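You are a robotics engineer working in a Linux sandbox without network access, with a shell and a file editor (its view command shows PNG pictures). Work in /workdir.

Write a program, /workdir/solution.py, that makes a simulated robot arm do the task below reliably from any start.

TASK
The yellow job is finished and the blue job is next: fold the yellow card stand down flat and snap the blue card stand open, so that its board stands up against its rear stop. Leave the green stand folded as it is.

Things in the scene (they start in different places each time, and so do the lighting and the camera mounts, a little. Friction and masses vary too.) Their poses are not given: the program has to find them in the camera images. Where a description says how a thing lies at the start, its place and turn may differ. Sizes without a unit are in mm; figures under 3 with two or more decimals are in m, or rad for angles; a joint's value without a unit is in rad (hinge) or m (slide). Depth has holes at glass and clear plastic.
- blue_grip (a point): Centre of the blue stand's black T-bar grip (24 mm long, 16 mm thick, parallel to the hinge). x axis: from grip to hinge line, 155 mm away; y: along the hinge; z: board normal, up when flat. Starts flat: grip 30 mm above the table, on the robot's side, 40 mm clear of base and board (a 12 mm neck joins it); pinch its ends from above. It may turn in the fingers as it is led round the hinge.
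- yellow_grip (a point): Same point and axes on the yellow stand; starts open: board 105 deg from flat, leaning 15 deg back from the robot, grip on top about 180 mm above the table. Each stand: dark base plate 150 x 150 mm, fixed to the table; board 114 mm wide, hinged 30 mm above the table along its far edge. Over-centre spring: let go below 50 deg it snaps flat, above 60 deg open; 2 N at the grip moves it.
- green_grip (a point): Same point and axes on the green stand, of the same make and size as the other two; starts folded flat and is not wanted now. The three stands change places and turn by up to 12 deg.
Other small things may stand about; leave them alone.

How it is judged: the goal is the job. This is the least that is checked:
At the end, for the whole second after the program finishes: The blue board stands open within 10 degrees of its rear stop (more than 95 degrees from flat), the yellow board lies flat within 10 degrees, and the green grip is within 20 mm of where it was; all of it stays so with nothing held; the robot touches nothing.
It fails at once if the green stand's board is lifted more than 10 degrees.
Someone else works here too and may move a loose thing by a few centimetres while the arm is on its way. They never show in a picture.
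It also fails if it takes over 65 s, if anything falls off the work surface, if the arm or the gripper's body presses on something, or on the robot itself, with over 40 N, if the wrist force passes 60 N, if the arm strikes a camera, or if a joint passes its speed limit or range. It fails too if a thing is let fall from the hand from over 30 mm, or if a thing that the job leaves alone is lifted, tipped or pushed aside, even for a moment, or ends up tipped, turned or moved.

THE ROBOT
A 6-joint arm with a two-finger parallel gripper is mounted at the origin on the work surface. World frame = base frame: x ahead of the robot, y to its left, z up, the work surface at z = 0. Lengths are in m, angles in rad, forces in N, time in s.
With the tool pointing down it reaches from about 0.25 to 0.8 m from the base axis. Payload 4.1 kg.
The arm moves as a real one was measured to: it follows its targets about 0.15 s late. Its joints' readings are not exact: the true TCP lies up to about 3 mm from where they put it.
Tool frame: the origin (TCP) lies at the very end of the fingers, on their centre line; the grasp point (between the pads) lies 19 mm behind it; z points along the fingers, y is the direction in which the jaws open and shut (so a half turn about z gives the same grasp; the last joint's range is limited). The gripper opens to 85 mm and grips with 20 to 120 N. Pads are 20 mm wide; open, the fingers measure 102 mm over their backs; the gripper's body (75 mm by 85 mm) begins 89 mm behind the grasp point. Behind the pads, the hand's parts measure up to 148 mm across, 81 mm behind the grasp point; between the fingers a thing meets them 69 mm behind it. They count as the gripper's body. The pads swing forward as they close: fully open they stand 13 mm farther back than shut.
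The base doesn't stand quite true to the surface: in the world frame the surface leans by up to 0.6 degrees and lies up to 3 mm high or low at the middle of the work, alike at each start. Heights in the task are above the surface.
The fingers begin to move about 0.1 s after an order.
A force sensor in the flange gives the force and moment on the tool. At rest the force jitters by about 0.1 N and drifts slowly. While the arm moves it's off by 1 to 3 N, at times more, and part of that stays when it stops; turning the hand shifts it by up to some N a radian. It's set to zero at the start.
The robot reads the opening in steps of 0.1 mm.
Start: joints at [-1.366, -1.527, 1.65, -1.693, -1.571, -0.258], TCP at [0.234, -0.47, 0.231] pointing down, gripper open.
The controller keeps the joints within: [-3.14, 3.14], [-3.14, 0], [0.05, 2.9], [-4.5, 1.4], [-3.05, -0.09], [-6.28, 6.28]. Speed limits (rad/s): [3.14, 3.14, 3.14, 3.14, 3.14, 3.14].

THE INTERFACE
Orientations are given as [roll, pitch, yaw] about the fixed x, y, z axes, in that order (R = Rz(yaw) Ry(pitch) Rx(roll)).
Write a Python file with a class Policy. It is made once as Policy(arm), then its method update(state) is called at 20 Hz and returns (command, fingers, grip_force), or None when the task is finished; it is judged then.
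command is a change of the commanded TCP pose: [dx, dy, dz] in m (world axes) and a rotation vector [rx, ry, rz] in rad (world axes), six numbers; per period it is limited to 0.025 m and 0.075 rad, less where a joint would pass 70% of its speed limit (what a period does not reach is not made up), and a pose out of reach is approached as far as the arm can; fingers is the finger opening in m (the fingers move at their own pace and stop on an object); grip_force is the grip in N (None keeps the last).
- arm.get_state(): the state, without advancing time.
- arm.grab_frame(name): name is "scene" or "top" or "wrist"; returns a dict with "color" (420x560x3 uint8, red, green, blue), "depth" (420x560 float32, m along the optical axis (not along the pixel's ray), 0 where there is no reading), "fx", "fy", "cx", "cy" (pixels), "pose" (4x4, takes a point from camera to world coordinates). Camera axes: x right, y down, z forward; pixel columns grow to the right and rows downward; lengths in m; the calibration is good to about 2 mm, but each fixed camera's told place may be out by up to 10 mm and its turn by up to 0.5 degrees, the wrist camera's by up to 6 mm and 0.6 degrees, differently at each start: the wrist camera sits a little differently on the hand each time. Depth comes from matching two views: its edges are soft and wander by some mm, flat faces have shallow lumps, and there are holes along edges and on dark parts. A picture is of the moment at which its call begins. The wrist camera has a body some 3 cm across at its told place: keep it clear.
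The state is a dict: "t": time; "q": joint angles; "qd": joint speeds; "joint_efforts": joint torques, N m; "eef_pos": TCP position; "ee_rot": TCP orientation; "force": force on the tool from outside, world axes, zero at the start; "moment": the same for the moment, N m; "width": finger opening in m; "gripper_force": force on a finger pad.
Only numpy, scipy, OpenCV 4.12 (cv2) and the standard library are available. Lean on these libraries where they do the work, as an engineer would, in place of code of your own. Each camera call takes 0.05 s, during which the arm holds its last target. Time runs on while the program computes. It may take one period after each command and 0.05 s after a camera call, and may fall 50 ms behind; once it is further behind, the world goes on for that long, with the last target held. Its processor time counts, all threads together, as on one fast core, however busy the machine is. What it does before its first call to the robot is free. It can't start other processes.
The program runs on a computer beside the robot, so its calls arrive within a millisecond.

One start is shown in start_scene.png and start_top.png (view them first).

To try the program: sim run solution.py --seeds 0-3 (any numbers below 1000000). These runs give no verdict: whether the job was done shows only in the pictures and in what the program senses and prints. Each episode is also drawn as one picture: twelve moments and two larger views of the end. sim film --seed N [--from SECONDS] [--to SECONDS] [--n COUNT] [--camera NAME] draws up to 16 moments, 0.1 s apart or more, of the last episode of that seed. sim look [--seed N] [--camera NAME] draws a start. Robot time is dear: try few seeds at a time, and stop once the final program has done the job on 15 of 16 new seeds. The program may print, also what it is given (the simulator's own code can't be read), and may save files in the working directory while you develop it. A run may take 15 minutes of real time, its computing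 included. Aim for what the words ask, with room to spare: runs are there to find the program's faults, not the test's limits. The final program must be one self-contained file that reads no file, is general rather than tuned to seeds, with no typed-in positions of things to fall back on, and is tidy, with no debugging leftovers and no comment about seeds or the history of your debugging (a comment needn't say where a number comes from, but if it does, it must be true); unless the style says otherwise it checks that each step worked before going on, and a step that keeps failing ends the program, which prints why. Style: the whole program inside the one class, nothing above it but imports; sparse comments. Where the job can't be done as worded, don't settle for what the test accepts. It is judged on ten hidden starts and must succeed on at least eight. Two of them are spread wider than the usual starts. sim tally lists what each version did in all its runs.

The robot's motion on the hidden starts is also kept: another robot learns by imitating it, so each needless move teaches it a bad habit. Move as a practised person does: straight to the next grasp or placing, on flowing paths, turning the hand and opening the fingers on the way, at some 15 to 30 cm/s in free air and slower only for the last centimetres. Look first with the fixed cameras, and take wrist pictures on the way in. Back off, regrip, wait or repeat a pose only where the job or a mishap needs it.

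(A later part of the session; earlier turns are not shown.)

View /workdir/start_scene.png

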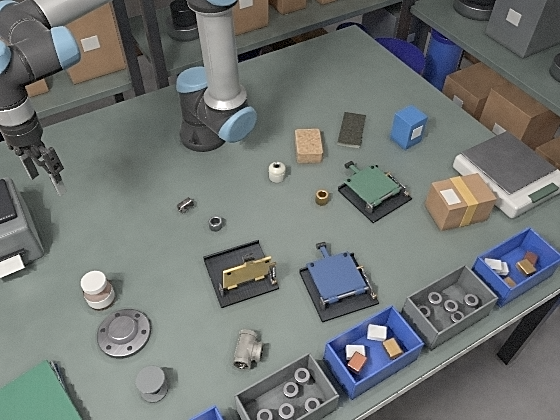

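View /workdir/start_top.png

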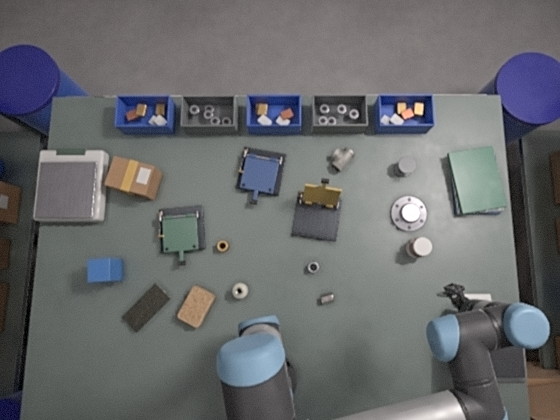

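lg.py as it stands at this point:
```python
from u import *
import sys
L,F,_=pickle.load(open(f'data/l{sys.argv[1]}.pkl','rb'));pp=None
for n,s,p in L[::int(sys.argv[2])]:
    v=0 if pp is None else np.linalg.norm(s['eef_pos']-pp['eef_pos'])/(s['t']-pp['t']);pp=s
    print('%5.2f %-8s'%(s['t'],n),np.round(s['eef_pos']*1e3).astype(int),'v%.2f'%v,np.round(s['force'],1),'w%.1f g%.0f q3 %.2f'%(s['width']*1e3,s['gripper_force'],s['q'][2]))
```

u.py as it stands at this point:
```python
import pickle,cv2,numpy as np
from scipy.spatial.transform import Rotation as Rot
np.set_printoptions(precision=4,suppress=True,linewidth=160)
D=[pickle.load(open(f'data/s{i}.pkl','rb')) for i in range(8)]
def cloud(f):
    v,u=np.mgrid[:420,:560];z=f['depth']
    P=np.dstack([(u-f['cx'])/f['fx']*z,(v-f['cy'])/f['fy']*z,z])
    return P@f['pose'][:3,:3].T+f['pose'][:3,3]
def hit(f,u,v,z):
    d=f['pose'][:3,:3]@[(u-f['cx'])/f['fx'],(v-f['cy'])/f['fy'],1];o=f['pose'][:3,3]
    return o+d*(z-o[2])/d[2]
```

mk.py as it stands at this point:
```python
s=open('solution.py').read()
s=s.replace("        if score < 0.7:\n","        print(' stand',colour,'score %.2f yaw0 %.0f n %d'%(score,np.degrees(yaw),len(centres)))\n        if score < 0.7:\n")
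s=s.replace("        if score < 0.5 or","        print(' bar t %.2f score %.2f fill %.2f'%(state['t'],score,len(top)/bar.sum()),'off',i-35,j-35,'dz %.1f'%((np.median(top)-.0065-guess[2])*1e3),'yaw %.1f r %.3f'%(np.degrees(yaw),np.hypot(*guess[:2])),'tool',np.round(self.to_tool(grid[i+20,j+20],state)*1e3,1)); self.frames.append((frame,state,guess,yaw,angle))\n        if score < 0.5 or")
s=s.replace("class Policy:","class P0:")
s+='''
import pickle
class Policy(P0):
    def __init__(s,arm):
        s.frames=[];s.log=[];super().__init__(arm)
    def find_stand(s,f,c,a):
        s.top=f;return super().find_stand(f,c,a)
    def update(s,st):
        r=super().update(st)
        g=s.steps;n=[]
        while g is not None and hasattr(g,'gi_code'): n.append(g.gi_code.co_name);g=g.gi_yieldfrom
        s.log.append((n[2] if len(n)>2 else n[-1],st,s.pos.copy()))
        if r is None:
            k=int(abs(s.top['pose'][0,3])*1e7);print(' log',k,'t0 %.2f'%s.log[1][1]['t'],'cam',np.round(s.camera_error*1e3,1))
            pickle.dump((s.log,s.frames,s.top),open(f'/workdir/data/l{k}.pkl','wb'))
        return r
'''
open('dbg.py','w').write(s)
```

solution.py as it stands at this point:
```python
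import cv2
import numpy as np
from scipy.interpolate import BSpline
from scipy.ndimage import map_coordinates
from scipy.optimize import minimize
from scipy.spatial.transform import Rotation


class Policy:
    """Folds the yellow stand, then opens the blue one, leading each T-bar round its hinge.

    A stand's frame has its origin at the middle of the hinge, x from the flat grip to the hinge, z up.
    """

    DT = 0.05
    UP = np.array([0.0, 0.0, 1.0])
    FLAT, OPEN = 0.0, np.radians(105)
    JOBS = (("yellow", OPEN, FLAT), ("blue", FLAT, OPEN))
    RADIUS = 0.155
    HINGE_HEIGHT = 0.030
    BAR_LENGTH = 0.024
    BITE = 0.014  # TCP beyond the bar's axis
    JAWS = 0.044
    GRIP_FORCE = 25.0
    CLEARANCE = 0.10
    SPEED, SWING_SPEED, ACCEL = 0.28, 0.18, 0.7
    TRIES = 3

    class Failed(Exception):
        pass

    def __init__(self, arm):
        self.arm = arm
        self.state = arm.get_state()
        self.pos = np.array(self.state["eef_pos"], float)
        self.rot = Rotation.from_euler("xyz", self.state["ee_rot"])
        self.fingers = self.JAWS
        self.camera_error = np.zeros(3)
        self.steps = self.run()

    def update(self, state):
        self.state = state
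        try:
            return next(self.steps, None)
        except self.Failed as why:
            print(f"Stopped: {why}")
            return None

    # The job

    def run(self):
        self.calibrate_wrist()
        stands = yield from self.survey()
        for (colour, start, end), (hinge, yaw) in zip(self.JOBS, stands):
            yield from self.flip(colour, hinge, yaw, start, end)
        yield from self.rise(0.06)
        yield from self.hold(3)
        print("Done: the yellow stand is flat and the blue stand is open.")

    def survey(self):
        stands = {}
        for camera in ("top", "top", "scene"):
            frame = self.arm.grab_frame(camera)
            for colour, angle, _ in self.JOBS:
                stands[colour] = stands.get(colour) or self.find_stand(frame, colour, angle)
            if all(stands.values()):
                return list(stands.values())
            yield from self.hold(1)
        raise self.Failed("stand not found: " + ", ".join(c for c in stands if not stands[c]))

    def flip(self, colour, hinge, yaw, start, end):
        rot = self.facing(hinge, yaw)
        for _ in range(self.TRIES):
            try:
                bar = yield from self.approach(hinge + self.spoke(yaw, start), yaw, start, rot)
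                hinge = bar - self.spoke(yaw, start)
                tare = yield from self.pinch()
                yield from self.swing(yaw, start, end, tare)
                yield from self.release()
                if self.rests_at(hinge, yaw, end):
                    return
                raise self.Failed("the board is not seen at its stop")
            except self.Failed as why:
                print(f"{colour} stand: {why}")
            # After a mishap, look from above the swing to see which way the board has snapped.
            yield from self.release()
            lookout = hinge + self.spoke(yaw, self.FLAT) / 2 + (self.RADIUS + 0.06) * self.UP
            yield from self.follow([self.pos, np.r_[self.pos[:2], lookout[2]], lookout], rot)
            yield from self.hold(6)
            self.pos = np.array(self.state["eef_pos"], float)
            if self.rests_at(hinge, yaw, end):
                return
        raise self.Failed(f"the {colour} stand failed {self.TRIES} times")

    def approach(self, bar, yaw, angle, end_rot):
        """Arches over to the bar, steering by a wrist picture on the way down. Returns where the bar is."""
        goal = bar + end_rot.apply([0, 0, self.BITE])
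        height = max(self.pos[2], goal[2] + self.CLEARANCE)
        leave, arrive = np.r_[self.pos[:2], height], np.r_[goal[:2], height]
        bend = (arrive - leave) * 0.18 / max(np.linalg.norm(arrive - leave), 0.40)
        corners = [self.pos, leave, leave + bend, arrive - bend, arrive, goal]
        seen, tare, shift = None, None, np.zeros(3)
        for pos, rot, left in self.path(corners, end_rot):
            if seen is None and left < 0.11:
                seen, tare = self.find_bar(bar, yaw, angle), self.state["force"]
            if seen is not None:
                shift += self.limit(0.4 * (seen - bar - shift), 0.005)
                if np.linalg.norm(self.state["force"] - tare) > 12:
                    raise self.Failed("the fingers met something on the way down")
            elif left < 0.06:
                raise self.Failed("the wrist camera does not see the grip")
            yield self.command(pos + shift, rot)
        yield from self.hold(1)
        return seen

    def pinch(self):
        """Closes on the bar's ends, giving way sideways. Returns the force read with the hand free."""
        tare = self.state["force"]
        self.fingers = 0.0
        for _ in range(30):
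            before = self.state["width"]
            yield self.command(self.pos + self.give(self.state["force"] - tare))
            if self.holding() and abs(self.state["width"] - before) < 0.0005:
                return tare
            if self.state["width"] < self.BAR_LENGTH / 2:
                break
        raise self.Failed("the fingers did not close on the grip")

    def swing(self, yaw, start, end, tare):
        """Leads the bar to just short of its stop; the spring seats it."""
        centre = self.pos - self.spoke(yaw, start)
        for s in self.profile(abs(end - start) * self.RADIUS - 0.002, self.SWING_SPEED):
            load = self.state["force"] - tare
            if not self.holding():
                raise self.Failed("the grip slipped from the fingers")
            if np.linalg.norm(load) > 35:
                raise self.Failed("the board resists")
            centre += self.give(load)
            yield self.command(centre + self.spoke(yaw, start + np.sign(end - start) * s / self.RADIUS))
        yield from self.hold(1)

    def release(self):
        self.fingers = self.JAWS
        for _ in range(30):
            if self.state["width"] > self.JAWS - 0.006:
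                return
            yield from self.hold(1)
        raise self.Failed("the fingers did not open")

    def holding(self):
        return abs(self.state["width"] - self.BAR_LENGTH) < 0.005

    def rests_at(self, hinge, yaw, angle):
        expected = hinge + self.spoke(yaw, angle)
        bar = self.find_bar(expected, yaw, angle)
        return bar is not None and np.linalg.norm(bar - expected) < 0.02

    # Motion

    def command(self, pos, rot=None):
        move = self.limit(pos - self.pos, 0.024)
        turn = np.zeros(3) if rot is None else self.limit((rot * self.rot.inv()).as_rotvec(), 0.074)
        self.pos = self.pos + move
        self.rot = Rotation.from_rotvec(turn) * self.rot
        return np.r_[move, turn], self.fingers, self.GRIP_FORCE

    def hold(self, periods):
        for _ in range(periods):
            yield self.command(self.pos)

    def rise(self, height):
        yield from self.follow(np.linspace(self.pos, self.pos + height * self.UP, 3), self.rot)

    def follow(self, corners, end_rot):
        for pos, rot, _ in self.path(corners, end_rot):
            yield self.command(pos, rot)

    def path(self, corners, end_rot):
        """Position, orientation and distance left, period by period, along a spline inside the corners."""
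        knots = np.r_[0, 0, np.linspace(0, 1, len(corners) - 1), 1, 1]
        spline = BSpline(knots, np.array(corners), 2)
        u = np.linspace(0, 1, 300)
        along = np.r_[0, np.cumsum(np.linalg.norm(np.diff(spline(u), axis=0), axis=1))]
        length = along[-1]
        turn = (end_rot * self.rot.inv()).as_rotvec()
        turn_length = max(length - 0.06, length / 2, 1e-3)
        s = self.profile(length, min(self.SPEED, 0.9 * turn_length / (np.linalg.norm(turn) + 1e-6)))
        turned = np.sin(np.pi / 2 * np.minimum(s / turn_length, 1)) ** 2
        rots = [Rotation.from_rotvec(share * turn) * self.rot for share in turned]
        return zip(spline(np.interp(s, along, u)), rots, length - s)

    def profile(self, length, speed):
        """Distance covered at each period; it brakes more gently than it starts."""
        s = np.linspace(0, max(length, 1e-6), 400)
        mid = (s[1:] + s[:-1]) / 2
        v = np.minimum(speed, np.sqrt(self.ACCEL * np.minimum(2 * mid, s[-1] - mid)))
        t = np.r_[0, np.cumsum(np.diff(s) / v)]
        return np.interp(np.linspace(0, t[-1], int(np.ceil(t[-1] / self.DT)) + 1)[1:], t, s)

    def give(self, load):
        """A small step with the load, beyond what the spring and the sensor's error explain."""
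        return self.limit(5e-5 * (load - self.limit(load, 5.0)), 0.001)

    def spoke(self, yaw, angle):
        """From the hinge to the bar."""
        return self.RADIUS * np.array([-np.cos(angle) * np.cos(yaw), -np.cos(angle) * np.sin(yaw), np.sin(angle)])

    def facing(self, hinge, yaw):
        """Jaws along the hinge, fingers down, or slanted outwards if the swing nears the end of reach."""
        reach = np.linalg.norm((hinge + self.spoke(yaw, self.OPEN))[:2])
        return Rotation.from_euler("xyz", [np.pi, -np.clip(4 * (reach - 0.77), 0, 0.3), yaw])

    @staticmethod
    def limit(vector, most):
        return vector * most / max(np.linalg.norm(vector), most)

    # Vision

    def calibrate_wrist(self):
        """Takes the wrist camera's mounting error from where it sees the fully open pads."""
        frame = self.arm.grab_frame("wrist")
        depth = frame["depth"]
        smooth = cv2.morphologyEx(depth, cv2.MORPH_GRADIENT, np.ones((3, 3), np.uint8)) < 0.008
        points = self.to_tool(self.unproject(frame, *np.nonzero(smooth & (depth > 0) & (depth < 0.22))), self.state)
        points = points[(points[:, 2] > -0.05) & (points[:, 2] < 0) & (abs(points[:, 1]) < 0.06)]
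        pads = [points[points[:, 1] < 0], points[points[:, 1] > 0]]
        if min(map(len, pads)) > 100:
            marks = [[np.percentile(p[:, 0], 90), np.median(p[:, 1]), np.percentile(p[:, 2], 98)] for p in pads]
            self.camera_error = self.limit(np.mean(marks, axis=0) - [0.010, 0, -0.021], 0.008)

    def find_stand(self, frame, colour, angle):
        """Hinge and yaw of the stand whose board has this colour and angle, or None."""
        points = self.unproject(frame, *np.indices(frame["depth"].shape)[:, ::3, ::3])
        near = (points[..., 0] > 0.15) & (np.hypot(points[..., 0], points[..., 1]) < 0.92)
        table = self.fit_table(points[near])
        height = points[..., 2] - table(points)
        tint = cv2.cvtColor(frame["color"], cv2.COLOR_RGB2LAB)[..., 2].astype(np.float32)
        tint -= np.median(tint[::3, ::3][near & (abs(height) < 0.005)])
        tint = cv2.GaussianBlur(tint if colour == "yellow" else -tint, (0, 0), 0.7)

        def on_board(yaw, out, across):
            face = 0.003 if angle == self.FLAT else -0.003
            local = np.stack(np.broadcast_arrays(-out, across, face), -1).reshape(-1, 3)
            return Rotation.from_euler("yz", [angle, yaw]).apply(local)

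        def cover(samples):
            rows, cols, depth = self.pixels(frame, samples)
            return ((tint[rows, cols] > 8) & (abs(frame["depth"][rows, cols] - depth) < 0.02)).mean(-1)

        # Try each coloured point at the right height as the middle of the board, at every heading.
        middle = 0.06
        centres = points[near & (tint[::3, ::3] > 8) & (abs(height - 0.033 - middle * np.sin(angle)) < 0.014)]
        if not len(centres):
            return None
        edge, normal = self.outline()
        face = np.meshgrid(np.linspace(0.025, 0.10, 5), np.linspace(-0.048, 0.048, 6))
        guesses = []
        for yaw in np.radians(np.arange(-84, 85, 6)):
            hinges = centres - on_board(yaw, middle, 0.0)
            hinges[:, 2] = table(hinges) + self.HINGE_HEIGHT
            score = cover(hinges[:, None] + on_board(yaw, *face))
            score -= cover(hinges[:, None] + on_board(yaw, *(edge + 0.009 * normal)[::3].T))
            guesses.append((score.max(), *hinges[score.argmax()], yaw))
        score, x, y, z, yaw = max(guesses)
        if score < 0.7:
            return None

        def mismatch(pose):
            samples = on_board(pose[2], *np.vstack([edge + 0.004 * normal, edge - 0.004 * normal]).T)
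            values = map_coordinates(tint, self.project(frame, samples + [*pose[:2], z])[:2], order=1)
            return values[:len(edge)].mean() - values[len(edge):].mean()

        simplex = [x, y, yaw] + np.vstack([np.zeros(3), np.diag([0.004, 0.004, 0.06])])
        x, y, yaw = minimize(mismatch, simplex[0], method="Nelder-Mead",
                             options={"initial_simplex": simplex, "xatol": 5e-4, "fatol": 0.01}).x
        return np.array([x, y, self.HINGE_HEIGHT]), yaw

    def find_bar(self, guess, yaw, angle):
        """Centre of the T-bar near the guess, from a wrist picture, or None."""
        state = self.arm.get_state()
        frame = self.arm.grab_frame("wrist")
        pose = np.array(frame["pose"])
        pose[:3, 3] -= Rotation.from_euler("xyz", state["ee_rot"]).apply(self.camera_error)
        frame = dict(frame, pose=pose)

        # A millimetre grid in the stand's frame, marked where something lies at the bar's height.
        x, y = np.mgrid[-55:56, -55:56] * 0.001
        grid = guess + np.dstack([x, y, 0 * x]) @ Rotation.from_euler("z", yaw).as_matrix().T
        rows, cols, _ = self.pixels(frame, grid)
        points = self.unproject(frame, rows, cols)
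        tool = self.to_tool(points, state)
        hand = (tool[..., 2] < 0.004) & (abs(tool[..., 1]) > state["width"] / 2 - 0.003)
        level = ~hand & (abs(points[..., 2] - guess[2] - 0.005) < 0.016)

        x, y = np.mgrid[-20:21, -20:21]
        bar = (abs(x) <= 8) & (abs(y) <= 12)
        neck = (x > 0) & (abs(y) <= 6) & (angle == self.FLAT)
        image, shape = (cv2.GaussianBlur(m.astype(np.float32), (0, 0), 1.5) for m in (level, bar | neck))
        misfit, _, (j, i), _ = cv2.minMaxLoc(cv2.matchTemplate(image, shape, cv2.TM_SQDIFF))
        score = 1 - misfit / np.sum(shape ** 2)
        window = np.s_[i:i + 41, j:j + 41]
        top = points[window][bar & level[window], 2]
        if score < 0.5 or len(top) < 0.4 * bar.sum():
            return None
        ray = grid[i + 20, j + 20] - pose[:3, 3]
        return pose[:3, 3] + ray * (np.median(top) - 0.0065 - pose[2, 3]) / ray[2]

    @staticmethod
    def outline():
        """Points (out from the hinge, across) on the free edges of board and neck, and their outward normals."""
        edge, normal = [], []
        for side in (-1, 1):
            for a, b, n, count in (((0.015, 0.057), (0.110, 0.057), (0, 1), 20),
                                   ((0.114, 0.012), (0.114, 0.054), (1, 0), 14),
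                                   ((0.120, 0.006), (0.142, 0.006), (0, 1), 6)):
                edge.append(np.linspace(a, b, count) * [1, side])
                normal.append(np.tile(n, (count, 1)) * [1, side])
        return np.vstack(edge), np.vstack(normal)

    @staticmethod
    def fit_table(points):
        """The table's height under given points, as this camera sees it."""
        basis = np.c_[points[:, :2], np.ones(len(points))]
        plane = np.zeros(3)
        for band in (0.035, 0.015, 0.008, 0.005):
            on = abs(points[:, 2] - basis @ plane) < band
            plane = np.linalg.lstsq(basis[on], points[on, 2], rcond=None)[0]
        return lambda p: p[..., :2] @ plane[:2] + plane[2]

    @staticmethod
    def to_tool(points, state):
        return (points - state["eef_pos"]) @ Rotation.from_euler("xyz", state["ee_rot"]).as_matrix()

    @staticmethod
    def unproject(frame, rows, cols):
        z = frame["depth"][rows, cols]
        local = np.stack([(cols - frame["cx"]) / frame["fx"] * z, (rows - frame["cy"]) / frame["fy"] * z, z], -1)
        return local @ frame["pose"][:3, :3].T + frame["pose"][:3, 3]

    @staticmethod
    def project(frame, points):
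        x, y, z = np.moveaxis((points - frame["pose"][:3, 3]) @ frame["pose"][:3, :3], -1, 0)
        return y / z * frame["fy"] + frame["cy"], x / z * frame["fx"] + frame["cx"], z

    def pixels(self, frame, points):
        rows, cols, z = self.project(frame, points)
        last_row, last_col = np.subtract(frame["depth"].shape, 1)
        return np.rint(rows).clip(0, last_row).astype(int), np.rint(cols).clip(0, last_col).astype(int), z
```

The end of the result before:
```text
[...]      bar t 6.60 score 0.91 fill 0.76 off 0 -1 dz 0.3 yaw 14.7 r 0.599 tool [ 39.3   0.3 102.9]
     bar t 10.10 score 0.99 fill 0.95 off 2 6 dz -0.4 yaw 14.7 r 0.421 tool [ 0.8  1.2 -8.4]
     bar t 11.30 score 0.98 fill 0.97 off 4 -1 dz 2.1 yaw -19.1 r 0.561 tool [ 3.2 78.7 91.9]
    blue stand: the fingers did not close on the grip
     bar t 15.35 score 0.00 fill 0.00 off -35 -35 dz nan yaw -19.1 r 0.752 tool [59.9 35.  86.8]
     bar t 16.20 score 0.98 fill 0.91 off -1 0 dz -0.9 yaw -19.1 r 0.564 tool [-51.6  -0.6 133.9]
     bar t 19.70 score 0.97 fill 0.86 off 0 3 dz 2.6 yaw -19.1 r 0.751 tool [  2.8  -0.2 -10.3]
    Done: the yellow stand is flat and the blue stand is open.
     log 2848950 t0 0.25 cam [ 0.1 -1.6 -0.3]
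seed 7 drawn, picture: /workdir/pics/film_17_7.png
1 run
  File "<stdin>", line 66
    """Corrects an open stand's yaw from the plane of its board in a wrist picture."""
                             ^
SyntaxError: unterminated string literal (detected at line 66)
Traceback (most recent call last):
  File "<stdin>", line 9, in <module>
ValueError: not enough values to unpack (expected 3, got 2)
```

```bash
cd /workdir; python lg.py 2848950 1 | awk '$2!="approach" && $2!="follow"' | awk 'NR%2==0' | cut -c1-90
```

```bash
cd /workdir; cat > ed.py <<'E'
s=open('solution.py').read()
def rep(a,b):
    global s
    assert s.count(a)==1,a
    s=s.replace(a,b)
rep("    BITE = 0.014  # TCP beyond the bar's axis\n    JAWS = 0.044\n","    BITE = [0.003, 0.0, 0.015]  # from the bar's centre to the TCP, in tool axes\n    APPROACH_WIDTH, RELEASE_WIDTH = 0.044, 0.036\n")
rep("end_rot.apply([0, 0, self.BITE])","end_rot.apply(self.BITE)")
rep("        self.fingers = self.JAWS\n        self.camera","        self.fingers = self.APPROACH_WIDTH\n        self.camera")
rep("        self.fingers = self.JAWS\n","        self.fingers = max(self.fingers, self.RELEASE_WIDTH)\n")
rep("self.JAWS - 0.006","self.RELEASE_WIDTH - 0.003")
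rep('''(hinge, yaw) in zip(self.JOBS, stands):
            yield from self.flip(colour, hinge, yaw, start, end)''','''stand in zip(self.JOBS, stands):
            yield from self.flip(colour, start, end, *stand)''')
rep('''    def flip(self, colour, hinge, yaw, start, end):
        rot = self.facing(hinge, yaw)
''','''    def flip(self, colour, start, end, hinge, yaw, clutter):
        rot = self.facing(hinge, yaw)
        # Let go just short of the stop, a little sooner if the fingertips would come down among loose things.
        tips = self.HINGE_HEIGHT + self.spoke(yaw, end)[2] - self.BITE[2]
        short = np.clip(clutter + 0.010 - tips, 0.002, 0.022)
''')
rep("bar = yield from self.approach","bar, yaw = yield from self.approach")
rep("self.swing(yaw, start, end, tare)","self.swing(yaw, start, end, short, tare)")
rep('''start, end, tare):
        """Leads the bar to just short of its stop; the spring seats it."""''','''start, end, short, tare):
        """Leads the bar round the hinge, letting it turn between the pads."""''')
rep("self.RADIUS - 0.002,","self.RADIUS - short,")
rep(''' Returns where the bar is."""
''',''' Returns its place and yaw."""
        self.fingers = self.APPROACH_WIDTH
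''')
rep('''                seen, tare = self.find_bar(bar, yaw, angle), self.state["force"]
''','''                frame, tare = self.wrist_frame(), self.state["force"]
                seen = self.find_bar(frame, bar, yaw, angle)
''')
rep("seen, tare, shift = None, None, np.zeros(3)","seen, shift = None, np.zeros(3)")
rep("        return seen\n","        return seen, (self.upright_yaw(frame, seen, yaw) if angle == self.OPEN else yaw)\n")
rep("self.find_bar(expected,","self.find_bar(self.wrist_frame(), expected,")
rep('''        return np.array([x, y, self.HINGE_HEIGHT]), yaw
''','''        hinge = np.array([x, y, self.HINGE_HEIGHT])
        return hinge, yaw, self.height_around(frame, table, hinge + self.spoke(yaw, self.FLAT), yaw)

    def height_around(self, frame, table, spot, yaw):
        """Height of whatever stands under and beside the fingers when they hold a bar at this spot."""
        x, y = np.mgrid[-30:13:3, -45:46:3] * 0.001
        grid = spot + np.dstack([x, y, 0 * x + table(spot)]) @ Rotation.from_euler("z", yaw).as_matrix().T
        rows, cols, _ = self.pixels(frame, grid)
        points = self.unproject(frame, rows, cols)
        return np.percentile((points[..., 2] - table(points)) * (frame["depth"][rows, cols] > 0), 99)
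''')
rep("Hinge and yaw of the stand whose board has this colour and angle, or None.","Hinge, yaw and clutter height for the stand whose board has this colour and angle, or None.")
rep('''    def find_bar(self, guess, yaw, angle):
        """Centre of the T-bar near the guess, from a wrist picture, or None."""
''','''    def wrist_frame(self):
''')
rep('''        frame = dict(frame, pose=pose)

''','''        return dict(frame, pose=pose, state=state)

    def find_bar(self, frame, guess, yaw, angle):
        """Centre of the T-bar near the guess in a wrist picture, or None."""
        state = frame["state"]
''')
rep('''    @staticmethod
    def outline''','''    def upright_yaw(self, frame, bar, yaw):
        """Corrects an open stand's yaw from the plane of its board in a wrist picture."""
        axes = Rotation.from_euler("yz", [self.OPEN, yaw]).as_matrix()
        x, y = np.mgrid[46:130:3, -48:49:3].reshape(2, -1) * 0.001
        rows, cols, _ = self.pixels(frame, bar + np.c_[x, y, 0 * x - 0.003] @ axes.T)
        points = (self.unproject(frame, rows, cols) - bar) @ axes
        points = points[(abs(points[:, 2]) < 0.01) & (points[:, 0] > 0.035) & (points[:, 0] < 0.14)]
        if len(points) < len(x) / 2:
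            return yaw
        plane = np.linalg.lstsq(np.c_[points[:, :2], np.ones(len(points))], points[:, 2], rcond=None)[0]
        return yaw - plane[1] / np.sin(self.OPEN)

    @staticmethod
    def outline''')
open('solution.py','w').write(s)
s=open('mk.py').read().replace('s=s.replace("class Policy:"','''s=s.replace("0.002, 0.022)\\n","0.002, 0.022); print(' short %.3f'%short)\\n")\ns=s.replace("class Policy:"''');open('mk.py','w').write(s)
E
python ed.py && python mk.py && python - <<'E' | paste - - - -
from u import *
import dbg
class A:
    def get_state(s): return D[0]['state']
p=dbg.Policy(A())
import io,contextlib
for d in D:
  for c,an,_ in p.JOBS:
    with contextlib.redirect_stdout(io.StringIO()): h,y,_=p.find_stand(d['top'],c,an)
    for cam in('top','scene'):
        f=dict(d[cam]);r,cc,_=p.pixels(f,h+p.spoke(y,an)*.45);im=f['color'].copy();cv2.circle(im,(int(cc),int(r)),38,(130,135,130),-1);f['color']=im
        p.find_stand(f,c,an)
E
```

```text
 3.20 pinch    [600 -55 171] v0.03 [-3.1  0.9 -0. ] w44.0 g0 q3 1.86
 3.30 pinch    [600 -55 170] v0.00 [-3.2  0.9 -0.2] w44.0 g0 q3 1.86
 3.40 pinch    [600 -55 175] v0.06 [-3.7  0.7 -0.4] w44.0 g0 q3 1.85
 3.50 pinch    [600 -55 184] v0.09 [-3.5  1.  -0.5] w44.0 g0 q3 1.83
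 3.60 pinch    [600 -55 193] v0.08 [-3.8  1.7 -0.4] w44.0 g0 q3 1.82
 3.70 pinch    [600 -55 199] v0.06 [-3.4  0.6 -0.6] w44.0 g0 q3 1.81
 3.80 pinch    [600 -55 202] v0.03 [-3.1  0.7 -0.6] w44.0 g0 q3 1.80
 3.90 pinch    [600 -55 204] v0.01 [-3.4  1.1 -0.4] w44.0 g0 q3 1.80
 4.00 pinch    [600 -55 204] v0.00 [-3.1  1.  -0.6] w38.0 g0 q3 1.80
 4.10 pinch    [600 -55 204] v0.00 [-3.4  1.  -0.7] w23.1 g0 q3 1.80
 4.20 release  [600 -55 204] v0.00 [-3.3  1.  -0.4] w8.1 g0 q3 1.80
 4.30 release  [600 -55 204] v0.00 [-3.7  1.1 -0.7] w0.0 g0 q3 1.80
 4.40 release  [600 -55 204] v0.00 [-3.2  0.9 -0.8] w13.5 g0 q3 1.80
 4.50 release  [600 -55 204] v0.00 [-3.5  1.1 -0.7] w28.4 g0 q3 1.80
 5.70 hold     [488 -85 248] v0.06 [-2.9  0.8 -0.7] w44.0 g0 q3 1.94
 5.80 hold     [484 -86 248] v0.03 [-3.4  1.1 -0.2] w44.0 g0 q3 1.94
 5.90 hold     [483 -86 248] v0.01 [-3.   1.2 -0.1] w44.0 g0 q3 1.94
 7.50 pinch    [600 -56 172] v0.05 [-3.7  0.9 -0.2] w44.0 g0 q3 1.85
 7.60 pinch    [600 -56 170] v0.02 [-3.2  1.3  0.3] w44.0 g0 q3 1.86
 7.70 pinch    [600 -56 169] v0.00 [-3.2  1.2  0.5] w30.7 g0 q3 1.86
 7.80 pinch    [600 -56 170] v0.01 [-11.8   7.2   8.7] w22.4 g27 q3 1.86
 7.90 swing    [600 -55 170] v0.00 [-3.5  3.9 -0.2] w22.4 g26 q3 1.86
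 8.00 swing    [598 -56 170] v0.02 [-0.9  1.2 -2.6] w22.4 g26 q3 1.86
 8.10 swing    [593 -57 171] v0.07 [ 0.3  2.7 -5. ] w22.4 g26 q3 1.87
 8.20 swing    [582 -60 173] v0.13 [ 0.1  5.1 -4.8] w22.4 g26 q3 1.90
 8.30 swing    [567 -63 174] v0.16 [-0.9  8.  -3.5] w22.4 g26 q3 1.93
 8.40 swing    [550 -67 174] v0.17 [-2.  11.3 -2.4] w22.4 g26 q3 1.97
 8.50 swing    [534 -71 172] v0.17 [-2.7 13.4  0.7] w22.4 g26 q3 2.01
 8.60 swing    [517 -75 168] v0.17 [-3.7 13.8  4.2] w22.4 g27 q3 2.05
 8.70 swing    [502 -79 162] v0.17 [-4.5 12.4  4.6] w22.4 g27 q3 2.09
 8.80 swing    [486 -82 154] v0.17 [-6.2 11.   5.7] w22.4 g27 q3 2.14
 8.90 swing    [472 -85 144] v0.17 [-7.   9.8  6.1] w22.4 g27 q3 2.18
 9.00 swing    [459 -88 133] v0.18 [-7.6  9.4  5.8] w22.4 g27 q3 2.23
 9.10 swing    [447 -91 121] v0.18 [-8.5  7.4  4.5] w22.4 g27 q3 2.27
 9.20 swing    [436 -93 107] v0.18 [-10.    6.5   5.1] w22.4 g27 q3 2.32
 9.30 swing    [427 -95  92] v0.18 [-11.6   5.4   4.9] w22.4 g27 q3 2.36
 9.40 swing    [420 -97  76] v0.17 [-10.6   4.4   3.2] w22.4 g27 q3 2.40
 9.50 swing    [415 -98  61] v0.16 [-7.8  2.2  1.5] w22.4 g27 q3 2.43
 9.60 swing    [412 -98  48] v0.13 [-5.9  2.8  0.9] w22.4 g27 q3 2.46
 9.70 swing    [410 -99  37] v0.10 [-5.   1.1  0.1] w22.4 g27 q3 2.48
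 9.80 swing    [410 -99  30] v0.06 [-4.8  0.5 -0.5] w22.4 g27 q3 2.49
 9.90 release  [409 -99  26] v0.03 [-3.9  0.1 -0.4] w22.4 g27 q3 2.50
10.00 release  [409 -99  25] v0.01 [-3.3  1.3  0.2] w28.4 g0 q3 2.50
12.20 pinch    [ 453 -342   22] v0.05 [-1.7  1.3 -0.2] w44.0 g0 q3 2.15
12.30 pinch    [ 453 -342   20] v0.02 [-1.6  1.3 -0.2] w44.0 g0 q3 2.16
12.40 pinch    [ 453 -342   22] v0.03 [-2.2  1.4 -0.9] w44.0 g0 q3 2.15
12.50 pinch    [ 453 -342   29] v0.08 [-2.8  1.4 -0.6] w44.0 g0 q3 2.15
12.60 pinch    [ 453 -342   38] v0.09 [-1.5  1.  -1.2] w44.0 g0 q3 2.14
12.70 pinch    [ 454 -342   46] v0.07 [-2.4  1.3  0. ] w44.0 g0 q3 2.13
12.80 pinch    [ 454 -342   51] v0.04 [-1.8  1.1 -0.2] w44.0 g0 q3 2.12
12.90 pinch    [ 454 -342   53] v0.01 [-1.8  1.6 -0.3] w44.0 g0 q3 2.12
13.00 pinch    [ 453 -342   53] v0.00 [-1.7  1.4 -0.4] w44.0 g0 q3 2.12
13.10 pinch    [ 453 -342   54] v0.00 [-2.2  1.3 -0.8] w30.7 g0 q3 2.12
13.20 pinch    [ 453 -342   54] v0.00 [-1.9  1.4 -0.5] w15.6 g0 q3 2.12
13.30 release  [ 453 -342   54] v0.00 [-1.9  1.6 -0.4] w1.0 g0 q3 2.12
13.40 release  [ 453 -342   54] v0.00 [-2.1  1.4 -0.4] w6.0 g0 q3 2.12
13.50 release  [ 453 -342   54] v0.00 [-1.9  1.6 -0.3] w21.0 g0 q3 2.12
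13.60 release  [ 453 -342   54] v0.00 [-2.1  1.3 -0.2] w35.9 g0 q3 2.12
15.10 hold     [ 520 -365  247] v0.04 [-1.8  1.4  0.3] w44.0 g0 q3 1.63
15.20 hold     [ 522 -366  247] v0.02 [-1.8  1.3 -0.4] w44.0 g0 q3 1.63
15.30 hold     [ 523 -366  247] v0.00 [-2.3  1.2 -0.1] w44.0 g0 q3 1.62
17.15 pinch    [ 453 -342   20] v0.03 [-2.1  0.7 -0. ] w44.0 g0 q3 2.16
17.25 pinch    [ 453 -342   18] v0.01 [-1.8  1.3  0.2] w38.0 g0 q3 2.16
17.35 pinch    [ 453 -341   18] v0.01 [-7.3 28.7 21.5] w23.3 g13 q3 2.16
17.45 swing    [ 453 -341   18] v0.00 [-6.3 14.  11.9] w22.5 g26 q3 2.16
17.55 swing    [ 453 -340   19] v0.01 [ 7.1  1.8 -3.4] w22.4 g25 q3 2.16
17.65 swing    [ 453 -340   23] v0.05 [ 9.2 -2.8 -5.5] w22.4 g25 q3 2.16
17.75 swing    [ 453 -340   31] v0.10 [ 4.4 -1.3 -5.5] w22.4 g25 q3 2.15
17.85 swing    [ 455 -341   44] v0.14 [-5.2  2.2 -5.7] w22.4 g25 q3 2.13
17.95 swing    [ 459 -342   60] v0.16 [-9.3  5.6 -1.7] w22.4 g26 q3 2.10
18.05 swing    [ 464 -344   76] v0.17 [-10.3   6.2   0.6] w22.4 g26 q3 2.07
18.15 swing    [ 471 -347   92] v0.18 [-8.3  5.5 -0.5] w22.4 g26 q3 2.03
18.25 swing    [ 480 -350  108] v0.18 [-3.  3. -2.] w22.4 g25 q3 1.98
18.35 swing    [ 490 -353  121] v0.18 [-5.3  4.5 -0.9] w22.4 g25 q3 1.94
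18.45 swing    [ 502 -357  134] v0.18 [-6.4  5.5  1.6] w22.4 g26 q3 1.89
18.55 swing    [ 515 -362  145] v0.18 [-6.1  6.2  3.7] w22.4 g26 q3 1.84
18.65 swing    [ 529 -366  155] v0.18 [-3.6  7.1  3.4] w22.4 g26 q3 1.78
18.75 swing    [ 544 -371  162] v0.18 [-3.7  5.8  3.9] w22.4 g26 q3 1.73
18.85 swing    [ 560 -377  168] v0.18 [-2.   6.3  5.6] w22.4 g26 q3 1.67
18.95 swing    [ 576 -382  172] v0.18 [-2.7  6.   5.9] w22.4 g26 q3 1.62
19.05 swing    [ 592 -388  174] v0.17 [-1.4  5.4  4.2] w22.4 g26 q3 1.56
19.15 swing    [ 607 -392  175] v0.14 [0.3 4.4 4.8] w22.4 g26 q3 1.52
19.25 swing    [ 618 -396  174] v0.11 [-0.3  4.1  5.4] w22.4 g26 q3 1.48
19.35 swing    [ 627 -399  172] v0.08 [0.2 4.6 4.7] w22.4 g26 q3 1.46
19.45 release  [ 632 -401  172] v0.05 [-0.   3.5  4.4] w22.4 g26 q3 1.44
19.55 release  [ 634 -402  171] v0.02 [0.2 3.7 4.1] w22.4 g26 q3 1.43
19.65 release  [ 634 -402  170] v0.01 [-2.8  1.7 -0.3] w35.9 g0 q3 1.43
20.55 hold     [ 634 -402  228] v0.04 [-2.1  1.2 -0.4] w44.0 g0 q3 1.32
20.65 run      [ 634 -402  230] v0.01 [-1.9  1.4 -0.3] w44.0 g0 q3 1.32
```

```text
 stand yellow score 0.59 yaw0 -12 n 132	 stand yellow score 0.50 yaw0 84 n 131	 stand blue score 0.46 yaw0 84 n 82	 stand blue score 0.43 yaw0 0 n 198
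 stand yellow score 0.59 yaw0 -6 n 126	 stand yellow score 0.53 yaw0 78 n 140	 stand blue score 0.43 yaw0 -12 n 113	 stand blue score 0.56 yaw0 -84 n 208
 stand yellow score 0.66 yaw0 0 n 119	 stand yellow score 0.57 yaw0 84 n 159	 stand blue score 0.33 yaw0 0 n 76	 stand blue score 0.47 yaw0 -30 n 215
 stand yellow score 0.56 yaw0 -60 n 115	 stand yellow score 0.53 yaw0 84 n 133	 stand blue score 0.30 yaw0 78 n 84	 stand blue score 0.47 yaw0 -6 n 238
 stand yellow score 0.57 yaw0 84 n 117	 stand yellow score 0.53 yaw0 84 n 129	 stand blue score 0.40 yaw0 -78 n 110	 stand blue score 0.47 yaw0 84 n 211
 stand yellow score 0.50 yaw0 -12 n 44	 stand yellow score 0.50 yaw0 -12 n 88	 stand blue score 0.37 yaw0 -42 n 92	 stand blue score 0.47 yaw0 -78 n 230
 stand yellow score 0.69 yaw0 0 n 126	 stand yellow score 0.53 yaw0 72 n 140	 stand blue score 0.36 yaw0 48 n 105	 stand blue score 0.50 yaw0 12 n 198
 stand yellow score 0.70 yaw0 12 n 116	 stand yellow score 0.53 yaw0 -18 n 140	 stand blue score 0.37 yaw0 -48 n 93	 stand blue score 0.47 yaw0 -78 n 241
```

```bash
cd /workdir; cat > ed.py <<'E'
s=open('solution.py').read()
def rep(a,b):
    global s
    assert s.count(a)==1,a
    s=s.replace(a,b)
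rep("[0.010, 0, -0.021]","self.PAD_MARK")
rep("    APPROACH_WIDTH, R","    PAD_MARK = [0.010, -0.001, -0.021]  # what calibrate_wrist measures when the camera sits as told\n    APPROACH_WIDTH, R")
rep("        yield from self.hold(1)\n        return seen","        return seen")
rep('''        self.fingers = 0.0
        for _ in range(30):
            before = self.state["width"]
''','''        for opening in np.r_[np.linspace(0.034, 0.024, 5), np.zeros(20)]:
            self.fingers, before = opening, self.state["width"]
''')
rep("if self.holding() and abs(","if opening == 0 and self.holding() and abs(")
rep("Closes on the bar's ends","Closes gently on the bar's ends")
rep("if score < 0.7:","if score < 0.75:")
open('solution.py','w').write(s)
s=open('mk.py').read().replace("if score < 0.7:","if score < 0.75:");open('mk.py','w').write(s)
E
python ed.py && python mk.py && cat dbg.py > fault.py && cat >> fault.py <<'E'
P1=Policy
class Policy(P1):
    n=0
    def height_around(s,*a): return .05
    def swing(s,*a):
        s.n+=1
        for i,c in enumerate(super().swing(*a)):
            if s.n==2 and i==5: raise s.Failed('injected')
            yield c
E
sim run fault.py --seeds 6 | grep -v -e nix -e '_mean' -e 'ret ='; sim run dbg.py --seeds 4;  sim run dbg.py --seeds 8-9
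```

```text
seed 6: stopped at 2.94 s: the program stopped with an error, or used up its computing time (2.94 s, 0.09 s of it while the program computed)
  peaks (forces smoothed over 0.04 s; joint_speed as a share of its limit): {'wrist_N': 1.16, 'joint_speed': 0.23}
  printed:
    Traceback (most recent call last):
      File "/workdir/fault.py", line 386, in update
        r=super().update(st)
      File "/workdir/fault.py", line 45, in update
        return next(self.steps, None)
      File "/workdir/fault.py", line 56, in run
        yield from self.flip(colour, start, end, *stand)
      File "/workdir/fault.py", line 79, in flip
        bar, yaw = yield from self.approach(hinge + self.spoke(yaw, start), yaw, start, rot)
                   ^^^^^^^^^^^^^^^^^^^^^^^^^^^^^^^^^^^^^^^^^^^^^^^^^^^^^^^^^^^^^^^^^^^^^^^^^
      File "/workdir/fault.py", line 111, in approach
        seen = self.find_bar(frame, bar, yaw, angle)
      File "/workdir/fault.py", line 322, in find_bar
        ray = grid[i + 20, j + 20] - pose[:3, 3]
                                     ^^^^
    NameError: name 'pose' is not defined
     stand yellow score 1.00 yaw0 12 n 145
     stand blue score 1.00 yaw0 -18 n 248
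     short 0.022
     bar t 2.89 score 0.94 fill 0.83 off -2 6 dz 4.7 yaw 11.9 r 0.556 tool [ 43.1 -88.5  85. ]
seed 6 drawn, picture: /workdir/pics/film_18_6.png
1 run
seed 4: stopped at 2.44 s: the program stopped with an error, or used up its computing time (2.44 s, 0.09 s of it while the program computed)
  peaks (forces smoothed over 0.04 s; joint_speed as a share of its limit): {'wrist_N': 1.15, 'joint_speed': 0.18}
  printed:
    Traceback (most recent call last):
      File "/workdir/dbg.py", line 386, in update
        r=super().update(st)
      File "/workdir/dbg.py", line 45, in update
        return next(self.steps, None)
      File "/workdir/dbg.py", line 56, in run
        yield from self.flip(colour, start, end, *stand)
      File "/workdir/dbg.py", line 79, in flip
        bar, yaw = yield from self.approach(hinge + self.spoke(yaw, start), yaw, start, rot)
                   ^^^^^^^^^^^^^^^^^^^^^^^^^^^^^^^^^^^^^^^^^^^^^^^^^^^^^^^^^^^^^^^^^^^^^^^^^
      File "/workdir/dbg.py", line 111, in approach
        seen = self.find_bar(frame, bar, yaw, angle)
      File "/workdir/dbg.py", line 322, in find_bar
        ray = grid[i + 20, j + 20] - pose[:3, 3]
                                     ^^^^
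    NameError: name 'pose' is not defined
     stand yellow score 1.00 yaw0 18 n 135
     stand blue score 0.93 yaw0 -6 n 251
     short 0.012
     bar t 2.39 score 0.94 fill 0.82 off 0 3 dz 3.8 yaw 9.6 r 0.629 tool [ 64.3 -67.8  84.8]
seed 4 drawn, picture: /workdir/pics/film_19_4.png
1 run
seed 8: stopped at 1.70 s: the program stopped with an error, or used up its computing time (1.7 s, 0.1 s of it while the program computed)
  peaks (forces smoothed over 0.04 s; joint_speed as a share of its limit): {'wrist_N': 1.14, 'joint_speed': 0.19}
  printed:
    Traceback (most recent call last):
      File "/workdir/dbg.py", line 386, in update
        r=super().update(st)
      File "/workdir/dbg.py", line 45, in update
        return next(self.steps, None)
      File "/workdir/dbg.py", line 56, in run
        yield from self.flip(colour, start, end, *stand)
      File "/workdir/dbg.py", line 79, in flip
        bar, yaw = yield from self.approach(hinge + self.spoke(yaw, start), yaw, start, rot)
                   ^^^^^^^^^^^^^^^^^^^^^^^^^^^^^^^^^^^^^^^^^^^^^^^^^^^^^^^^^^^^^^^^^^^^^^^^^
      File "/workdir/dbg.py", line 111, in approach
        seen = self.find_bar(frame, bar, yaw, angle)
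      File "/workdir/dbg.py", line 322, in find_bar
        ray = grid[i + 20, j + 20] - pose[:3, 3]
                                     ^^^^
    NameError: name 'pose' is not defined
     stand yellow score 1.00 yaw0 0 n 140
     stand blue score 1.00 yaw0 6 n 248
     short 0.002
     bar t 1.65 score 0.93 fill 0.80 off -5 7 dz 2.2 yaw -2.2 r 0.621 tool [ 57.4 -65.4  84.7]
seed 9: stopped at 2.74 s: the program stopped with an error, or used up its computing time (2.74 s, 0.09 s of it while the program computed)
  peaks (forces smoothed over 0.04 s; joint_speed as a share of its limit): {'wrist_N': 1.16, 'joint_speed': 0.2}
  printed:
    Traceback (most recent call last):
      File "/workdir/dbg.py", line 386, in update
        r=super().update(st)
      File "/workdir/dbg.py", line 45, in update
        return next(self.steps, None)
      File "/workdir/dbg.py", line 56, in run
        yield from self.flip(colour, start, end, *stand)
      File "/workdir/dbg.py", line 79, in flip
        bar, yaw = yield from self.approach(hinge + self.spoke(yaw, start), yaw, start, rot)
                   ^^^^^^^^^^^^^^^^^^^^^^^^^^^^^^^^^^^^^^^^^^^^^^^^^^^^^^^^^^^^^^^^^^^^^^^^^
      File "/workdir/dbg.py", line 111, in approach
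        seen = self.find_bar(frame, bar, yaw, angle)
      File "/workdir/dbg.py", line 322, in find_bar
        ray = grid[i + 20, j + 20] - pose[:3, 3]
                                     ^^^^
    NameError: name 'pose' is not defined
     stand yellow score 1.00 yaw0 30 n 153
     stand blue score 0.93 yaw0 18 n 204
     short 0.002
     bar t 2.69 score 0.95 fill 0.83 off -18 4 dz 4.0 yaw 24.5 r 0.608 tool [ 54.3 -62.   85. ]
seed 8 drawn, picture: /workdir/pics/film_21_8.png
seed 9 drawn, picture: /workdir/pics/film_21_9.png
2 run
```

```bash
cd /workdir; sed -i 's/        state = frame\["state"\]/        state, pose = frame["state"], frame["pose"]/' solution.py fault.py; python mk.py; python - <<'E' && sim run fault.py --seeds 6 | grep -v -e nix -e '_mean' -e 'ret ='
from u import *
import solution
class A:
    def get_state(s): return D[0]['state']
p=solution.Policy(A());L,F,_=pickle.load(open('data/l3011136.pkl','rb'));f,st,g,y,an=F[0];f['state']=st
b=p.find_bar(f,g,y,an);print(b,np.degrees(p.upright_yaw(f,b,y)-y),next(p.pinch()))
E
```

```text
[0.5908 0.3968 0.1836] -2.346973505282143 (array([0., 0., 0., 0., 0., 0.]), np.float64(0.034), 25.0)
seed 6: ran (18.34 s, 0.09 s of it while the program computed)
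  peaks (forces smoothed over 0.04 s; joint_speed as a share of its limit): {'wrist_N': 13.86, 'joint_speed': 0.29}
  printed:
     stand yellow score 1.00 yaw0 12 n 145
     stand blue score 1.00 yaw0 -18 n 248
     short 0.022
     bar t 2.89 score 0.94 fill 0.83 off -2 6 dz 4.7 yaw 11.9 r 0.556 tool [ 43.1 -88.5  85. ]
     bar t 6.29 score 0.98 fill 0.94 off 3 0 dz -1.0 yaw 10.7 r 0.368 tool [-1.  -0.3  8.9]
     short 0.002
     bar t 8.29 score 0.96 fill 0.94 off 3 3 dz 1.6 yaw -15.3 r 0.444 tool [19.7 87.8 84.8]
    blue stand: injected
     bar t 11.74 score 0.00 fill 0.00 off -35 -35 dz nan yaw -15.3 r 0.623 tool [84.4 35.1 56.6]
     bar t 12.59 score 0.97 fill 0.91 off -2 0 dz 0.1 yaw -15.3 r 0.445 tool [ -9.6  -0.6 137.3]
     bar t 16.09 score 0.98 fill 0.90 off 0 -1 dz 2.2 yaw -15.3 r 0.621 tool [  0.9   1.  -13.3]
    Done: the yellow stand is flat and the blue stand is open.
     log 3264914 t0 0.24 cam [-0.2  2.5 -1.9]
seed 6 drawn, picture: /workdir/pics/film_22_6.png
1 run
```

```bash
cd /workdir; python lg.py 3264914 1 | grep -E "pinch|release" | head -26; sed -n 1,165p solution.py; sim run solution.py --seeds 100-105
```

```text
 3.74 pinch    [512 222 176] v0.07 [-4.7 -1.4 -0.4] w44.0 g0 q3 1.68
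 3.79 pinch    [512 222 173] v0.05 [-4.9 -1.1  0.3] w44.0 g0 q3 1.68
 3.84 pinch    [512 222 172] v0.04 [-4.8 -1.7 -0.3] w44.0 g0 q3 1.69
 3.89 pinch    [512 222 171] v0.02 [-4.7 -1.  -0.1] w38.0 g0 q3 1.69
 3.94 pinch    [512 222 170] v0.01 [-4.8 -0.8 -0.3] w32.0 g0 q3 1.69
 3.99 pinch    [512 222 170] v0.01 [-4.9 -0.9  0.1] w29.1 g0 q3 1.69
 4.04 pinch    [513 222 170] v0.01 [-5.3 -5.4  2.6] w26.6 g2 q3 1.69
 4.09 pinch    [513 221 170] v0.02 [ -5.6 -12.2   5. ] w24.2 g5 q3 1.69
 4.14 pinch    [513 221 170] v0.01 [ -6.9 -11.9   8.3] w22.4 g27 q3 1.69
 6.09 release  [323 186  47] v0.05 [-3.2  2.7  0.5] w22.4 g26 q3 2.36
 6.14 release  [322 186  45] v0.03 [-2.5  3.5 -0.3] w22.4 g26 q3 2.36
 6.19 release  [322 186  45] v0.02 [-2.6  3.3 -0.6] w22.4 g26 q3 2.36
 6.24 release  [322 186  44] v0.01 [-4.7 -0.8  0.8] w28.4 g0 q3 2.36
 9.14 pinch    [ 322 -311   23] v0.07 [-3.6  0.   0.6] w44.0 g0 q3 2.21
 9.19 pinch    [ 322 -312   20] v0.05 [-3.4 -0.5  0.1] w44.0 g0 q3 2.21
 9.24 pinch    [ 322 -312   19] v0.03 [-3.4 -0.6 -0.1] w44.0 g0 q3 2.22
 9.29 pinch    [ 322 -312   18] v0.02 [-3.1 -0.6  0.2] w38.0 g0 q3 2.22
 9.34 pinch    [ 322 -312   17] v0.01 [-3.  -0.6 -0.1] w32.0 g0 q3 2.22
 9.39 pinch    [ 322 -312   17] v0.01 [-3.1 -0.7  0.1] w29.1 g0 q3 2.22
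 9.44 pinch    [ 322 -312   17] v0.00 [-3.  -0.5  0.3] w26.6 g0 q3 2.22
 9.49 pinch    [ 322 -312   17] v0.00 [-4.3 -2.6  0.5] w24.1 g1 q3 2.22
 9.54 pinch    [ 322 -312   17] v0.00 [-5.7  0.2  6.3] w22.4 g28 q3 2.22
 9.84 release  [ 322 -312   23] v0.07 [-2.7 -3.8 -5. ] w22.4 g27 q3 2.21
 9.89 release  [ 322 -312   28] v0.10 [-5.1 -2.  -4.5] w22.4 g27 q3 2.20
 9.94 release  [ 322 -312   33] v0.10 [-6.1 -0.7 -3.4] w22.4 g27 q3 2.19
 9.99 release  [ 323 -312   36] v0.07 [-3.4  0.2  0.2] w28.3 g0 q3 2.19
import cv2
import numpy as np
from scipy.interpolate import BSpline
from scipy.ndimage import map_coordinates
from scipy.optimize import minimize
from scipy.spatial.transform import Rotation


class Policy:
    """Folds the yellow stand, then opens the blue one, leading each T-bar round its hinge.

    A stand's frame has its origin at the middle of the hinge, x from the flat grip to the hinge, z up.
    """

    DT = 0.05
    UP = np.array([0.0, 0.0, 1.0])
    FLAT, OPEN = 0.0, np.radians(105)
    JOBS = (("yellow", OPEN, FLAT), ("blue", FLAT, OPEN))
    RADIUS = 0.155
    HINGE_HEIGHT = 0.030
    BAR_LENGTH = 0.024
    BITE = [0.003, 0.0, 0.015]  # from the bar's centre to the TCP, in tool axes
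    PAD_MARK = [0.010, -0.001, -0.021]  # what calibrate_wrist measures when the camera sits as told
    APPROACH_WIDTH, RELEASE_WIDTH = 0.044, 0.036
    GRIP_FORCE = 25.0
    CLEARANCE = 0.10
    SPEED, SWING_SPEED, ACCEL = 0.28, 0.18, 0.7
    TRIES = 3

    class Failed(Exception):
        pass

    def __init__(self, arm):
        self.arm = arm
        self.state = arm.get_state()
        self.pos = np.array(self.state["eef_pos"], float)
        self.rot = Rotation.from_euler("xyz", self.state["ee_rot"])
        self.fingers = self.APPROACH_WIDTH
        self.camera_error = np.zeros(3)
        self.steps = self.run()

    def update(self, state):
        self.state = state
        try:
            return next(self.steps, None)
        except self.Failed as why:
            print(f"Stopped: {why}")
            return None

    # The job

    def run(self):
        self.calibrate_wrist()
        stands = yield from self.survey()
        for (colour, start, end), stand in zip(self.JOBS, stands):
            yield from self.flip(colour, start, end, *stand)
        yield from self.rise(0.06)
        yield from self.hold(3)
        print("Done: the yellow stand is flat and the blue stand is open.")

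    def survey(self):
        stands = {}
        for camera in ("top", "top", "scene"):
            frame = self.arm.grab_frame(camera)
            for colour, angle, _ in self.JOBS:
                stands[colour] = stands.get(colour) or self.find_stand(frame, colour, angle)
            if all(stands.values()):
                return list(stands.values())
            yield from self.hold(1)
        raise self.Failed("stand not found: " + ", ".join(c for c in stands if not stands[c]))

    def flip(self, colour, start, end, hinge, yaw, clutter):
        rot = self.facing(hinge, yaw)
        # Let go just short of the stop, a little sooner if the fingertips would come down among loose things.
        tips = self.HINGE_HEIGHT + self.spoke(yaw, end)[2] - self.BITE[2]
        short = np.clip(clutter + 0.010 - tips, 0.002, 0.022)
        for _ in range(self.TRIES):
            try:
                bar, yaw = yield from self.approach(hinge + self.spoke(yaw, start), yaw, start, rot)
                hinge = bar - self.spoke(yaw, start)
                tare = yield from self.pinch()
                yield from self.swing(yaw, start, end, short, tare)
                yield from self.release()
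                if self.rests_at(hinge, yaw, end):
                    return
                raise self.Failed("the board is not seen at its stop")
            except self.Failed as why:
                print(f"{colour} stand: {why}")
            # After a mishap, look from above the swing to see which way the board has snapped.
            yield from self.release()
            lookout = hinge + self.spoke(yaw, self.FLAT) / 2 + (self.RADIUS + 0.06) * self.UP
            yield from self.follow([self.pos, np.r_[self.pos[:2], lookout[2]], lookout], rot)
            yield from self.hold(6)
            self.pos = np.array(self.state["eef_pos"], float)
            if self.rests_at(hinge, yaw, end):
                return
        raise self.Failed(f"the {colour} stand failed {self.TRIES} times")

    def approach(self, bar, yaw, angle, end_rot):
        """Arches over to the bar, steering by a wrist picture on the way down. Returns its place and yaw."""
        self.fingers = self.APPROACH_WIDTH
        goal = bar + end_rot.apply(self.BITE)
        height = max(self.pos[2], goal[2] + self.CLEARANCE)
        leave, arrive = np.r_[self.pos[:2], height], np.r_[goal[:2], height]
        bend = (arrive - leave) * 0.18 / max(np.linalg.norm(arrive - leave), 0.40)
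        corners = [self.pos, leave, leave + bend, arrive - bend, arrive, goal]
        seen, shift = None, np.zeros(3)
        for pos, rot, left in self.path(corners, end_rot):
            if seen is None and left < 0.11:
                frame, tare = self.wrist_frame(), self.state["force"]
                seen = self.find_bar(frame, bar, yaw, angle)
            if seen is not None:
                shift += self.limit(0.4 * (seen - bar - shift), 0.005)
                if np.linalg.norm(self.state["force"] - tare) > 12:
                    raise self.Failed("the fingers met something on the way down")
            elif left < 0.06:
                raise self.Failed("the wrist camera does not see the grip")
            yield self.command(pos + shift, rot)
        return seen, (self.upright_yaw(frame, seen, yaw) if angle == self.OPEN else yaw)

    def pinch(self):
        """Closes gently on the bar's ends, giving way sideways. Returns the force read with the hand free."""
        tare = self.state["force"]
        for opening in np.r_[np.linspace(0.034, 0.024, 5), np.zeros(20)]:
            self.fingers, before = opening, self.state["width"]
            yield self.command(self.pos + self.give(self.state["force"] - tare))
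            if opening == 0 and self.holding() and abs(self.state["width"] - before) < 0.0005:
                return tare
            if self.state["width"] < self.BAR_LENGTH / 2:
                break
        raise self.Failed("the fingers did not close on the grip")

    def swing(self, yaw, start, end, short, tare):
        """Leads the bar round the hinge, letting it turn between the pads."""
        centre = self.pos - self.spoke(yaw, start)
        for s in self.profile(abs(end - start) * self.RADIUS - short, self.SWING_SPEED):
            load = self.state["force"] - tare
            if not self.holding():
                raise self.Failed("the grip slipped from the fingers")
            if np.linalg.norm(load) > 35:
                raise self.Failed("the board resists")
            centre += self.give(load)
            yield self.command(centre + self.spoke(yaw, start + np.sign(end - start) * s / self.RADIUS))
        yield from self.hold(1)

    def release(self):
        self.fingers = max(self.fingers, self.RELEASE_WIDTH)
        for _ in range(30):
            if self.state["width"] > self.RELEASE_WIDTH - 0.003:
                return
            yield from self.hold(1)
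        raise self.Failed("the fingers did not open")

    def holding(self):
        return abs(self.state["width"] - self.BAR_LENGTH) < 0.005

    def rests_at(self, hinge, yaw, angle):
        expected = hinge + self.spoke(yaw, angle)
        bar = self.find_bar(self.wrist_frame(), expected, yaw, angle)
        return bar is not None and np.linalg.norm(bar - expected) < 0.02

    # Motion

    def command(self, pos, rot=None):
        move = self.limit(pos - self.pos, 0.024)
seed 100: ran (15.04 s, 0.09 s of it while the program computed)
  peaks (forces smoothed over 0.04 s; joint_speed as a share of its limit): {'wrist_N': 10.2, 'joint_speed': 0.22}
  printed:
    Done: the yellow stand is flat and the blue stand is open.
seed 101: ran (13.05 s, 0.1 s of it while the program computed)
  peaks (forces smoothed over 0.04 s; joint_speed as a share of its limit): {'wrist_N': 12.12, 'joint_speed': 0.36}
  printed:
    Done: the yellow stand is flat and the blue stand is open.
seed 102: ran (12.24 s, 0.09 s of it while the program computed)
  peaks (forces smoothed over 0.04 s; joint_speed as a share of its limit): {'wrist_N': 9.2, 'joint_speed': 0.22}
  printed:
    Done: the yellow stand is flat and the blue stand is open.
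seed 103: ran (15.54 s, 0.09 s of it while the program computed)
  peaks (forces smoothed over 0.04 s; joint_speed as a share of its limit): {'wrist_N': 11.32, 'joint_speed': 0.26}
  printed:
    Done: the yellow stand is flat and the blue stand is open.
seed 104: ran (12.89 s, 0.09 s of it while the program computed)
  peaks (forces smoothed over 0.04 s; joint_speed as a share of its limit): {'wrist_N': 9.01, 'joint_speed': 0.26}
  printed:
    Done: the yellow stand is flat and the blue stand is open.
seed 105: ran (13.94 s, 0.09 s of it while the program computed)
  peaks (forces smoothed over 0.04 s; joint_speed as a share of its limit): {'wrist_N': 9.16, 'joint_speed': 0.23}
  printed:
    Done: the yellow stand is flat and the blue stand is open.
seed 100 drawn, picture: /workdir/pics/film_28_100.png
seed 101 drawn, picture: /workdir/pics/film_28_101.png
seed 102 drawn, picture: /workdir/pics/film_28_102.png
seed 103 drawn, picture: /workdir/pics/film_28_103.png
seed 104 drawn, picture: /workdir/pics/film_28_104.png
seed 105 drawn, picture: /workdir/pics/film_28_105.png
6 run
```

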